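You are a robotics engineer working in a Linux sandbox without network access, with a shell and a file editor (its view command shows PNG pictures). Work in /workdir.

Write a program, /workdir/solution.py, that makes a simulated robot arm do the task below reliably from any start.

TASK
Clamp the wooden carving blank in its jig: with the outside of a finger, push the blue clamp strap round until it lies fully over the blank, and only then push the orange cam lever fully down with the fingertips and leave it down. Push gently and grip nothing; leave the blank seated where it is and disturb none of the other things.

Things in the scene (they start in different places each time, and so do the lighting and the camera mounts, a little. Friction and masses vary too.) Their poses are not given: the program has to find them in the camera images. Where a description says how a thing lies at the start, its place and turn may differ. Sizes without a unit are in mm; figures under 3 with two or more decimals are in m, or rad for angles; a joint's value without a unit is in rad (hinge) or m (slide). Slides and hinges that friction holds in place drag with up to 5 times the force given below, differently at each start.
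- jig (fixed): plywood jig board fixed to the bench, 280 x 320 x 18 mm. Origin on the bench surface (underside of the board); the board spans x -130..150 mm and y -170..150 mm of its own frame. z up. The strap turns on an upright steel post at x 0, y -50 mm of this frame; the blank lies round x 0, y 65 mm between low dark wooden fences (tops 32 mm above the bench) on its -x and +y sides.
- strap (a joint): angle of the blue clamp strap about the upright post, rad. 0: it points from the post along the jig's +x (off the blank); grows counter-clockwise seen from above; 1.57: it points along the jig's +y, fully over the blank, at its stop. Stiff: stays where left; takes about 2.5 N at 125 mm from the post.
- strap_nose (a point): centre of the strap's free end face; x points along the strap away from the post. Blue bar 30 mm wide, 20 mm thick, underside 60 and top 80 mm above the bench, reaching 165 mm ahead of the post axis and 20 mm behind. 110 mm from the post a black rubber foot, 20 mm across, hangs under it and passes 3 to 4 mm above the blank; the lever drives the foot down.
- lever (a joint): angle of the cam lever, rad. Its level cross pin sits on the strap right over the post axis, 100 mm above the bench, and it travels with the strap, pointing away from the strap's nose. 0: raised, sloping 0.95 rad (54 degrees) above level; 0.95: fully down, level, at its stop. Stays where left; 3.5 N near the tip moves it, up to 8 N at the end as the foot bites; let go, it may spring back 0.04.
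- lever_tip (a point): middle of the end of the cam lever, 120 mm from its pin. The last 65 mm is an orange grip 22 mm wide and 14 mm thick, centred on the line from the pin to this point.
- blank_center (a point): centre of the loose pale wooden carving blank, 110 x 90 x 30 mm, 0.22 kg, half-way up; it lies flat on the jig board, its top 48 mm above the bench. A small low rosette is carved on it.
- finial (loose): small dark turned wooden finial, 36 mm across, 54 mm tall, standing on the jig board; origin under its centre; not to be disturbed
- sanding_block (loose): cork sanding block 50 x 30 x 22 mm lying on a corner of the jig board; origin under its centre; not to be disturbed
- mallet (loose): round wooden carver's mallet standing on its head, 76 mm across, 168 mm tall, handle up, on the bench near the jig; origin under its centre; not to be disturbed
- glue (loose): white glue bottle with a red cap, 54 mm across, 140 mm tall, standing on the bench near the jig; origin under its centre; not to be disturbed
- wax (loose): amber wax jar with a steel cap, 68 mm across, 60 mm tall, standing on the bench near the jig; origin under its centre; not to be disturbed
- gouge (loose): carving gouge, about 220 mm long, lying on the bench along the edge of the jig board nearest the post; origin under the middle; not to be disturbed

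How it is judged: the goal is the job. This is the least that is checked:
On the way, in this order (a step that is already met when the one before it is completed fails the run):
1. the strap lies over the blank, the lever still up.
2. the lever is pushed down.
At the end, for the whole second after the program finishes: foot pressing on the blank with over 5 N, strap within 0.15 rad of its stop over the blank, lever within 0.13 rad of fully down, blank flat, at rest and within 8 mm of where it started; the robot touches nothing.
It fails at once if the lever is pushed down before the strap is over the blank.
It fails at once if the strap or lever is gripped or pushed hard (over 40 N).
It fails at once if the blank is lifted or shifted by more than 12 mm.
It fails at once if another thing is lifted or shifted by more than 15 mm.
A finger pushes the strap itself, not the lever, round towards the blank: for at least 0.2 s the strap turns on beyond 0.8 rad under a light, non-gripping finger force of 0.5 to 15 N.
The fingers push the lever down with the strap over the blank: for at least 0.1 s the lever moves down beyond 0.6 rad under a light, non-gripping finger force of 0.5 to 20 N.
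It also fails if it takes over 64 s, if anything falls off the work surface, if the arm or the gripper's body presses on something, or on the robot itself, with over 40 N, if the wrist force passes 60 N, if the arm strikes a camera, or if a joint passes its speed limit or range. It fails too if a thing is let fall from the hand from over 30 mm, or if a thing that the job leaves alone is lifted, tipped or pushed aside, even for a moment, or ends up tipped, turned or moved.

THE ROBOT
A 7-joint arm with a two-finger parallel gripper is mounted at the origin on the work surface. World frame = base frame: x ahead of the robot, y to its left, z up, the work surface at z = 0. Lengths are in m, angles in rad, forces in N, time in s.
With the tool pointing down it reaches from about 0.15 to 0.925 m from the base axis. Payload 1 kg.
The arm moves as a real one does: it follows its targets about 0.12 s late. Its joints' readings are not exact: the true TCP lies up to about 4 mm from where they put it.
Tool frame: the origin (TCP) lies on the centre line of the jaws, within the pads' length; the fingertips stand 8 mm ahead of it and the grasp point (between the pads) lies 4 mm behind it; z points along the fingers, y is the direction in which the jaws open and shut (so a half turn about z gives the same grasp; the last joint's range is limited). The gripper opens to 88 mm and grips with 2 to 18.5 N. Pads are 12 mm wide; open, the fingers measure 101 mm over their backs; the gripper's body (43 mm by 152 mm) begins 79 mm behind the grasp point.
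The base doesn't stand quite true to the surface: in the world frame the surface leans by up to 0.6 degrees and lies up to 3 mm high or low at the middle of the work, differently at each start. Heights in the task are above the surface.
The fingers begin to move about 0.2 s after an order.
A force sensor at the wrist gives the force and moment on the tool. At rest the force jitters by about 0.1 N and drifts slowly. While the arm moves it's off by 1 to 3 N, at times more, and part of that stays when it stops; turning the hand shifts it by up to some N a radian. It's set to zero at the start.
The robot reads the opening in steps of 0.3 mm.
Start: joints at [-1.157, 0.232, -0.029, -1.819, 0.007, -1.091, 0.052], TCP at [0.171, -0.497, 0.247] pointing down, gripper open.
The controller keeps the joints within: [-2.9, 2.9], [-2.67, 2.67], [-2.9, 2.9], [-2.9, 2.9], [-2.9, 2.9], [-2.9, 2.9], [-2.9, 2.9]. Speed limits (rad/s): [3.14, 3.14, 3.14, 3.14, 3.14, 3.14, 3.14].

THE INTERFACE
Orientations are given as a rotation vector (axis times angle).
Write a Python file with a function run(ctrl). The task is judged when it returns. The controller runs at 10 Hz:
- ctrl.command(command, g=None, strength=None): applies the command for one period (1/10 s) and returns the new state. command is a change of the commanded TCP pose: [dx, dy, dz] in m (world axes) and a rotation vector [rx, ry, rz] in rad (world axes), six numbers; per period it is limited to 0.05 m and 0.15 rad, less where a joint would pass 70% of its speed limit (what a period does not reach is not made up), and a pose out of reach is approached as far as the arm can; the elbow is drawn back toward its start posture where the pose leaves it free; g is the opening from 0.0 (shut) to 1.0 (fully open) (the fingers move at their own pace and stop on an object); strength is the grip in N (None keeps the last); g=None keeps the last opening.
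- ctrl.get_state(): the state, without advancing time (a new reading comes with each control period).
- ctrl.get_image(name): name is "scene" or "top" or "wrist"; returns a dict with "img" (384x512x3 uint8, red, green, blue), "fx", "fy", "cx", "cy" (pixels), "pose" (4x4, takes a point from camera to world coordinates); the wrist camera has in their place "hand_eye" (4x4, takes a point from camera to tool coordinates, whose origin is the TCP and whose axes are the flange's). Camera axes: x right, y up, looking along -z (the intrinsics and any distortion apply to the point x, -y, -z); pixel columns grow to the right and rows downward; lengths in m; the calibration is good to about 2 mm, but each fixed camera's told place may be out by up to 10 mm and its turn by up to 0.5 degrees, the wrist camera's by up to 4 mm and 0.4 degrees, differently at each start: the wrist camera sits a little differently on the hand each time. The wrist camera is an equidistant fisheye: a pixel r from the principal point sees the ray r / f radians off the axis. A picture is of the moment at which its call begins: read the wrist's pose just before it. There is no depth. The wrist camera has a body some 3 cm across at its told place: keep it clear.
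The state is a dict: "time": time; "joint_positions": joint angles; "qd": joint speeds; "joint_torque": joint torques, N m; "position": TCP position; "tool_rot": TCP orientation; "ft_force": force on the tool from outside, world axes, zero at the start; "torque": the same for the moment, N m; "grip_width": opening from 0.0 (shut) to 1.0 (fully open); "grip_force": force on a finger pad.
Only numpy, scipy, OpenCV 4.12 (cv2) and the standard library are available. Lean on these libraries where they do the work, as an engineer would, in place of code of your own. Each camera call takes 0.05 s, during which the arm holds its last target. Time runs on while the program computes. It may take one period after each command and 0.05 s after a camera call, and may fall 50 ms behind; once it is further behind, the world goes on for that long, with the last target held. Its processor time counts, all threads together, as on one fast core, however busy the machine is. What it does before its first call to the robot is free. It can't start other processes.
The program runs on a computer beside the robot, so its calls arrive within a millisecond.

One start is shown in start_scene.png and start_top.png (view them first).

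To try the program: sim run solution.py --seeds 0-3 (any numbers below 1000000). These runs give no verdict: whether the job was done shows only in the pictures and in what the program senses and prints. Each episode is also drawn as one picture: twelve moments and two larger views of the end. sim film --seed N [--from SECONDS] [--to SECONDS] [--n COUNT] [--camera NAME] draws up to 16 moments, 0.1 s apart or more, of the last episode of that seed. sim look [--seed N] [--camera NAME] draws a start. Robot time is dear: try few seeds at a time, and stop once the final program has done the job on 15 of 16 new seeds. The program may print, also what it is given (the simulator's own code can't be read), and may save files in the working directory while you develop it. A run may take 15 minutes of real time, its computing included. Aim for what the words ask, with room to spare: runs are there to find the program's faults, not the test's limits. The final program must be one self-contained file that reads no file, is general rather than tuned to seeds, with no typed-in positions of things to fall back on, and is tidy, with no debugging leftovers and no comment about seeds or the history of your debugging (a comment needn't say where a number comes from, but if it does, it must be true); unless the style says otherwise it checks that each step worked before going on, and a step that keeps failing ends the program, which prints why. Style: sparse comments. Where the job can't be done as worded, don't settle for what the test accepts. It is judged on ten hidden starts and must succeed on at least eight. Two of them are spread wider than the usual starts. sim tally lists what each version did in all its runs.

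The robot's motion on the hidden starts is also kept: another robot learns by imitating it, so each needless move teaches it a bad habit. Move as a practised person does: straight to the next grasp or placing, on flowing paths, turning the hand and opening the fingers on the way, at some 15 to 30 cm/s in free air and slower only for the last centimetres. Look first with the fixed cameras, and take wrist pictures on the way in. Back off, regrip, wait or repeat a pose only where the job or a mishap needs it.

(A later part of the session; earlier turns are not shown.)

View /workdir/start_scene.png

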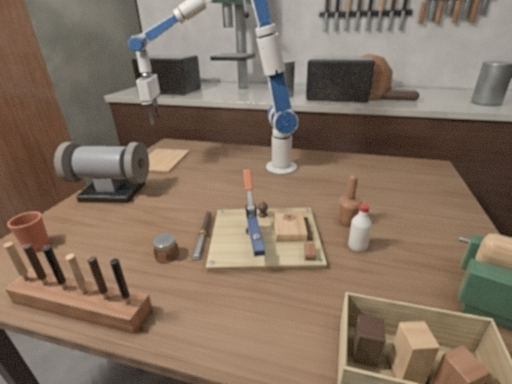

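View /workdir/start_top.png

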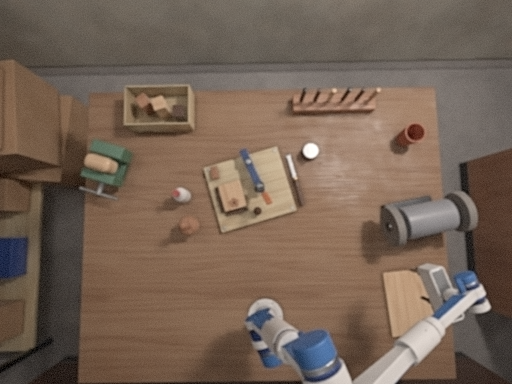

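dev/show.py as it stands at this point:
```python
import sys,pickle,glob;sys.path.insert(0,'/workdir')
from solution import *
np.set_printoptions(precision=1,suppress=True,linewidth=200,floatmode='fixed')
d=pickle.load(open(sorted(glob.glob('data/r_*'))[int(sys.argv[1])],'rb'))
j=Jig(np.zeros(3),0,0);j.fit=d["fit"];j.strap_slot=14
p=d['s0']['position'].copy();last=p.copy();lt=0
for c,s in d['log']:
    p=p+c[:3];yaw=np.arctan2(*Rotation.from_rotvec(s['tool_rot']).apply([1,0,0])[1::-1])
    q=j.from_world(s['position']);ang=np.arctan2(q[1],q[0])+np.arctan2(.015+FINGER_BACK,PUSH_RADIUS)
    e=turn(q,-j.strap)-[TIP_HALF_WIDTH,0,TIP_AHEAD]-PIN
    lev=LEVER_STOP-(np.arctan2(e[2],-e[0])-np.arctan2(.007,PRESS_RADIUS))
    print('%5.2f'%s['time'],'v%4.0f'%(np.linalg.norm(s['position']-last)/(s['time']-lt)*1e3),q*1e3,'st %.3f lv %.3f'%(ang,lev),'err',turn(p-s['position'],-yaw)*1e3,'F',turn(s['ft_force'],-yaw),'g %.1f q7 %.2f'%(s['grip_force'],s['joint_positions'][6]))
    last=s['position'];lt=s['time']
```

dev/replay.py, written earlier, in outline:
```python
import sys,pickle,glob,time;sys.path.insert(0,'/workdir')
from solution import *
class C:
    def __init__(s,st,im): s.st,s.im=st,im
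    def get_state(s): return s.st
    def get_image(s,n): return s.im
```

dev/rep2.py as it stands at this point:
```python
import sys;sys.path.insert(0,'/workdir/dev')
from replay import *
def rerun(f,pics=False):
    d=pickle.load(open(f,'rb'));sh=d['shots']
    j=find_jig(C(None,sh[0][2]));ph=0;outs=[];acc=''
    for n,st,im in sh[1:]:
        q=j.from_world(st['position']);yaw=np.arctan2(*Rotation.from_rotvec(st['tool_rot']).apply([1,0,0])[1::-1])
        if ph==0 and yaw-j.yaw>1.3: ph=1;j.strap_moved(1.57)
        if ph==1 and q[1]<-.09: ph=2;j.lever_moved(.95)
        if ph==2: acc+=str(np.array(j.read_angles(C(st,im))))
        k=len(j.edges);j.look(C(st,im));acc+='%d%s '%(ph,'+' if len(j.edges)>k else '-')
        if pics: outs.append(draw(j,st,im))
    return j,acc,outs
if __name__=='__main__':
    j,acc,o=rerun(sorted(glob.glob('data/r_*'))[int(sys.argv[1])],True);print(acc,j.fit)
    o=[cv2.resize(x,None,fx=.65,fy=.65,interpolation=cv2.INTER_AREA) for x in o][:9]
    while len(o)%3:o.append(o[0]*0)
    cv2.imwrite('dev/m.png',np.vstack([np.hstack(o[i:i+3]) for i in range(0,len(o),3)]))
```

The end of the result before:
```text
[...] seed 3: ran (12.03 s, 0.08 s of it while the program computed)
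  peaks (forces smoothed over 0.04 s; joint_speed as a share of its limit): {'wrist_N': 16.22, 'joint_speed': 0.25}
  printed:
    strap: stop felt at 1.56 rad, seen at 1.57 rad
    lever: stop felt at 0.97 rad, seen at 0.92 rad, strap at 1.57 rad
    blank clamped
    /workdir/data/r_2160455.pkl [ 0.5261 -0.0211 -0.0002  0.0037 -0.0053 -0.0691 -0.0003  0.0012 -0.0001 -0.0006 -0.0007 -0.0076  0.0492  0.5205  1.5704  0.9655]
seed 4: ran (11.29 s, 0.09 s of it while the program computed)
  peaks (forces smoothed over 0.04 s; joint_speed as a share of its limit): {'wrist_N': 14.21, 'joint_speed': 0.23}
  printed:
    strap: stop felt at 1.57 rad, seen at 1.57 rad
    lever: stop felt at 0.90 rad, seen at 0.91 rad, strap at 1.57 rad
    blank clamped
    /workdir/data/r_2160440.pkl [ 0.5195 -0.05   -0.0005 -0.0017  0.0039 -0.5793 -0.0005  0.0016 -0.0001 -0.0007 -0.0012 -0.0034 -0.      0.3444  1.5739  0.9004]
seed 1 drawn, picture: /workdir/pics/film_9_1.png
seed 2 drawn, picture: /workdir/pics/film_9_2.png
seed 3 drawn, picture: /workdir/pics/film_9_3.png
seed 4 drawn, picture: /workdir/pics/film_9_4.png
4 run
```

```bash
cd /workdir; ls data; for k in -4 -3 -2 -1; do echo == $k; python3 dev/show.py $k | tail -19 | head -12; done
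cat > dev/side.py <<'E'
import sys;sys.path.insert(0,'/workdir/dev')
from replay import *
outs=[]
for f in sorted(glob.glob('data/r_*'))[int(sys.argv[1]):]:
    d=pickle.load(open(f,'rb'));j=Jig(np.zeros(3),0,0);j.fit=d['fit'];j.strap_slot=14
    p=Picture(d['end']['scene'])
    S=lambda q:j.to_world(turn(q,j.strap))
    bar=S(np.array([[x,0,.073] for x in np.linspace(.03,.16,30)]))
    grip=S(on_lever([[-x,0,0] for x in np.linspace(.07,.11,12)],.95))
    def centre(pts,feat):
        o=np.linspace(-.03,.03,61);v=feat(p.colours_at(pts[:,None]+o[:,None]*[0,0,1])).mean(0);w=np.clip(v-(v.max()+np.median(v))/2,0,None);return (w*o).sum()/w.sum()
    b=[centre(bar[i:i+10]-[0,0,.003],blueness) for i in (0,20)];g=centre(grip,lambda c:c[...,0]-c[...,1])
    print(f,'bar dz',np.array(b)*1e3,'grip dz %.1f'%(g*1e3),'lever %.3f'%(.95-(g-np.mean(b))/.09))
    c=p.project(S(np.array([0,0,.09]))).astype(int);im=d['end']['scene']['img'][c[1]-40:c[1]+40,c[0]-60:c[0]+80,::-1]
    o=cv2.resize(im,None,fx=5,fy=5,interpolation=cv2.INTER_CUBIC)
    for q in p.project(np.vstack([bar[::5],grip[::3]])): cv2.circle(o,tuple(((q-c+[60,40]+.5)*5).astype(int)),2,(0,255,0),-1)
    outs.append(o)
while len(outs)%2:outs.append(outs[0]*0)
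cv2.imwrite('dev/m2.png',np.vstack([np.hstack(outs[i:i+2]) for i in range(0,len(outs),2)]))
E
python3 dev/side.py -6; python3 dev/rep2.py -1
```

View /workdir/dev/m2.png

View /workdir/dev/m.png

```text
e_152908.pkl
g_000_987029.pkl
g_001_987448.pkl
r_2156218.pkl
r_2159140.pkl
r_2160440.pkl
r_2160455.pkl
r_2160461.pkl
r_2160607.pkl
== -4
 7.99 v  96 [  0.9 -69.6 189.1] st -1.414 lv 0.193 err [-7.8  0.8 -8.8] F [2.3 0.4 2.4] g 1.2 q7 -1.14
 8.09 v  97 [  0.9 -76.2 182.1] st -1.415 lv 0.280 err [-6.9  0.9 -9.0] F [ 1.3 -0.9  1.6] g 1.2 q7 -1.15
 8.19 v  94 [  0.9 -82.1 174.8] st -1.416 lv 0.365 err [-6.1  0.8 -9.3] F [ 1.5 -1.5  1.8] g 1.1 q7 -1.17
 8.29 v  92 [  0.9 -87.2 167.2] st -1.416 lv 0.448 err [-5.5  0.9 -9.8] F [ 2.8 -1.4  1.9] g 1.1 q7 -1.18
 8.39 v  91 [  0.9 -91.6 159.2] st -1.416 lv 0.531 err [ -4.9   0.9 -10.2] F [ 2.9 -0.8  1.2] g 1.1 q7 -1.19
 8.49 v  91 [  1.0 -95.3 150.8] st -1.416 lv 0.613 err [ -4.1   0.9 -10.6] F [ 3.5 -1.1  1.5] g 1.1 q7 -1.20
 8.59 v  93 [  0.8 -98.6 142.2] st -1.418 lv 0.698 err [ -3.0   0.8 -10.8] F [ 2.4 -1.8  1.1] g 1.1 q7 -1.20
 8.69 v  90 [   0.9 -100.8  133.4] st -1.418 lv 0.780 err [ -2.3   0.8 -11.0] F [ 4.0 -1.9  2.8] g 1.7 q7 -1.21
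 8.79 v  81 [   0.9 -102.1  125.4] st -1.417 lv 0.854 err [-1.3  0.8 -7.5] F [ 4.5 -1.5  4.5] g 2.3 q7 -1.21
 8.89 v  51 [   1.0 -102.7  120.4] st -1.417 lv 0.900 err [-0.6  0.8 -3.8] F [ 5.7 -0.8  5.5] g 2.7 q7 -1.21
 8.99 v  12 [   1.0 -102.7  119.2] st -1.417 lv 0.911 err [0.1 0.0 1.2] F [ 5.3  0.4 10.0] g 5.0 q7 -1.22
 9.09 v  11 [   0.5 -103.7  119.4] st -1.422 lv 0.910 err [ 1.0 -0.5  4.1] F [ 1.7 -1.9  1.7] g 0.5 q7 -1.22
== -3
 8.73 v  87 [  0.6 -97.8 149.1] st -1.421 lv 0.636 err [ -2.4   0.8 -10.0] F [-0.5 -1.3  1.9] g 1.1 q7 -1.65
 8.83 v  89 [   0.3 -100.6  140.7] st -1.424 lv 0.716 err [ -1.7   0.5 -10.1] F [-0.6 -0.7  2.6] g 1.1 q7 -1.66
 8.93 v  87 [   0.2 -102.9  132.3] st -1.425 lv 0.794 err [-0.8  0.4 -9.9] F [-1.6 -1.8  2.9] g 1.5 q7 -1.67
 9.03 v  76 [   0.3 -104.5  124.9] st -1.424 lv 0.862 err [ 0.2  0.4 -6.5] F [-0.8 -1.8  3.6] g 2.0 q7 -1.67
 9.13 v  46 [   0.3 -105.2  120.3] st -1.424 lv 0.904 err [ 0.8  0.4 -3.2] F [-1.0 -1.5  4.1] g 2.4 q7 -1.67
 9.23 v  21 [   0.3 -105.5  118.2] st -1.423 lv 0.922 err [ 0.9  0.4 -2.4] F [-0.5 -1.1  4.7] g 2.5 q7 -1.67
 9.33 v  13 [   0.4 -105.6  116.9] st -1.423 lv 0.934 err [ 1.0  0.4 -2.4] F [-0.8 -0.9  5.2] g 2.6 q7 -1.67
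 9.43 v  13 [   0.4 -105.7  115.6] st -1.423 lv 0.945 err [ 1.1  0.4 -2.5] F [-0.6 -0.7  5.5] g 2.8 q7 -1.67
 9.53 v  13 [   0.4 -105.8  114.4] st -1.423 lv 0.957 err [ 1.1  0.4 -2.6] F [-0.6 -0.7  6.0] g 2.9 q7 -1.67
 9.63 v  10 [   0.4 -105.9  113.4] st -1.422 lv 0.965 err [ 1.2  0.5 -2.9] F [ 0.0  0.5 11.3] g 5.7 q7 -1.68
 9.73 v   0 [   0.4 -105.9  113.4] st -1.422 lv 0.966 err [0.0 0.0 0.0] F [ 0.4  0.5 12.1] g 6.1 q7 -1.68
 9.83 v   2 [   0.4 -105.9  113.5] st -1.423 lv 0.964 err [ 0.0 -0.0  3.0] F [ 0.1 -1.5  5.3] g 2.7 q7 -1.68
== -2
 8.63 v  89 [  0.4 -93.5 157.4] st -1.422 lv 0.553 err [-3.4  0.6 -9.9] F [1.9 1.0 2.6] g 1.1 q7 -1.48
 8.73 v  89 [  0.4 -97.1 149.3] st -1.423 lv 0.633 err [ -2.6   0.6 -10.1] F [1.2 0.2 2.1] g 1.1 q7 -1.49
 8.83 v  88 [   0.4 -100.1  141.0] st -1.423 lv 0.712 err [ -1.8   0.6 -10.4] F [0.8 0.1 2.6] g 1.1 q7 -1.49
 8.93 v  87 [   0.4 -102.4  132.6] st -1.423 lv 0.791 err [ -0.9   0.6 -10.4] F [1.0 1.1 2.7] g 1.6 q7 -1.50
 9.03 v  78 [   0.4 -103.9  124.9] st -1.423 lv 0.861 err [ 0.1  0.5 -6.9] F [0.5 0.3 4.0] g 2.1 q7 -1.50
 9.13 v  48 [   0.4 -104.7  120.2] st -1.423 lv 0.904 err [ 0.7  0.5 -3.5] F [1.7 0.8 5.1] g 2.5 q7 -1.51
 9.23 v  21 [   0.4 -104.9  118.1] st -1.423 lv 0.923 err [ 0.8  0.5 -2.7] F [1.8 0.7 5.6] g 2.6 q7 -1.51
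 9.33 v  13 [   0.4 -105.0  116.8] st -1.423 lv 0.934 err [ 0.9  0.5 -2.8] F [1.7 1.0 5.8] g 2.8 q7 -1.51
 9.43 v  13 [   0.4 -105.1  115.6] st -1.423 lv 0.945 err [ 0.9  0.5 -2.8] F [1.8 1.1 6.0] g 2.9 q7 -1.51
 9.53 v   7 [   0.4 -105.1  114.9] st -1.422 lv 0.952 err [ 0.9  0.6 -3.4] F [ 2.2  3.0 13.5] g 6.7 q7 -1.51
 9.63 v   0 [   0.4 -105.2  114.9] st -1.422 lv 0.952 err [0.0 0.0 0.0] F [ 2.8  3.1 14.0] g 7.0 q7 -1.51
 9.73 v   2 [   0.4 -105.2  115.1] st -1.423 lv 0.950 err [ 0.0 -0.0  2.9] F [2.6 0.6 5.4] g 2.6 q7 -1.51
== -1
 8.46 v  92 [  0.3 -92.1 158.7] st -1.423 lv 0.536 err [ -4.1   0.8 -10.0] F [2.1 0.7 1.3] g 1.1 q7 -1.82
 8.56 v  92 [  0.3 -96.0 150.4] st -1.424 lv 0.619 err [ -3.2   0.8 -10.4] F [2.3 1.0 1.1] g 1.1 q7 -1.83
 8.66 v  92 [  0.3 -99.1 141.8] st -1.424 lv 0.702 err [ -2.3   0.8 -10.7] F [2.4 0.5 1.4] g 1.0 q7 -1.83
 8.76 v  91 [   0.3 -101.5  133.1] st -1.424 lv 0.785 err [ -1.3   0.8 -10.8] F [2.5 0.4 2.2] g 1.4 q7 -1.84
 8.86 v  82 [   0.2 -103.1  125.0] st -1.424 lv 0.859 err [-0.1  0.8 -7.2] F [2.9 0.8 3.8] g 2.0 q7 -1.84
 8.96 v  50 [   0.2 -103.8  120.0] st -1.425 lv 0.904 err [ 0.6  0.8 -3.6] F [3.5 0.7 4.4] g 2.4 q7 -1.84
 9.06 v  21 [   0.2 -104.0  118.0] st -1.425 lv 0.923 err [ 0.8  0.8 -2.8] F [3.4 0.5 5.4] g 2.6 q7 -1.84
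 9.16 v  13 [   0.2 -104.1  116.7] st -1.425 lv 0.935 err [ 1.1  0.8 -2.9] F [3.1 0.4 5.2] g 2.7 q7 -1.85
 9.26 v  12 [   0.2 -104.2  115.5] st -1.425 lv 0.945 err [ 1.3  0.9 -3.0] F [3.3 0.5 5.7] g 2.9 q7 -1.85
 9.36 v   5 [   0.2 -104.2  115.0] st -1.424 lv 0.950 err [ 1.5  0.9 -3.8] F [ 3.9  2.0 11.6] g 5.7 q7 -1.85
 9.46 v   0 [   0.2 -104.2  115.0] st -1.424 lv 0.950 err [ 0.0 -0.0  0.0] F [ 4.4  2.2 11.8] g 5.7 q7 -1.85
 9.56 v   3 [   0.1 -104.3  115.2] st -1.425 lv 0.948 err [ 0.1 -0.1  2.9] F [ 2.4 -0.3  2.3] g 1.1 q7 -1.85
data/r_2156218.pkl bar dz [17.6912 17.8524] grip dz 16.7 lever 0.962
data/r_2159140.pkl bar dz [5.1119 4.0624] grip dz 4.7 lever 0.949
data/r_2160440.pkl bar dz [17.0624 18.3939] grip dz 18.7 lever 0.939
data/r_2160455.pkl bar dz [-1.2027 -2.7354] grip dz -1.9 lever 0.949
data/r_2160461.pkl bar dz [-4.1626 -5.4804] grip dz -5.0 lever 0.952
data/r_2160607.pkl bar dz [ 0.6858 -0.2583] grip dz -1.0 lever 0.963
0+ 0+ 0+ 0+ 1+ 1+ [1.578  0.8645]2+  [ 0.5711 -0.082  -0.001   0.0046 -0.0037  0.0537  0.0026  0.0003 -0.0003  0.0013 -0.0003 -0.0107  0.0863  0.3731  1.5747  0.8598]
```

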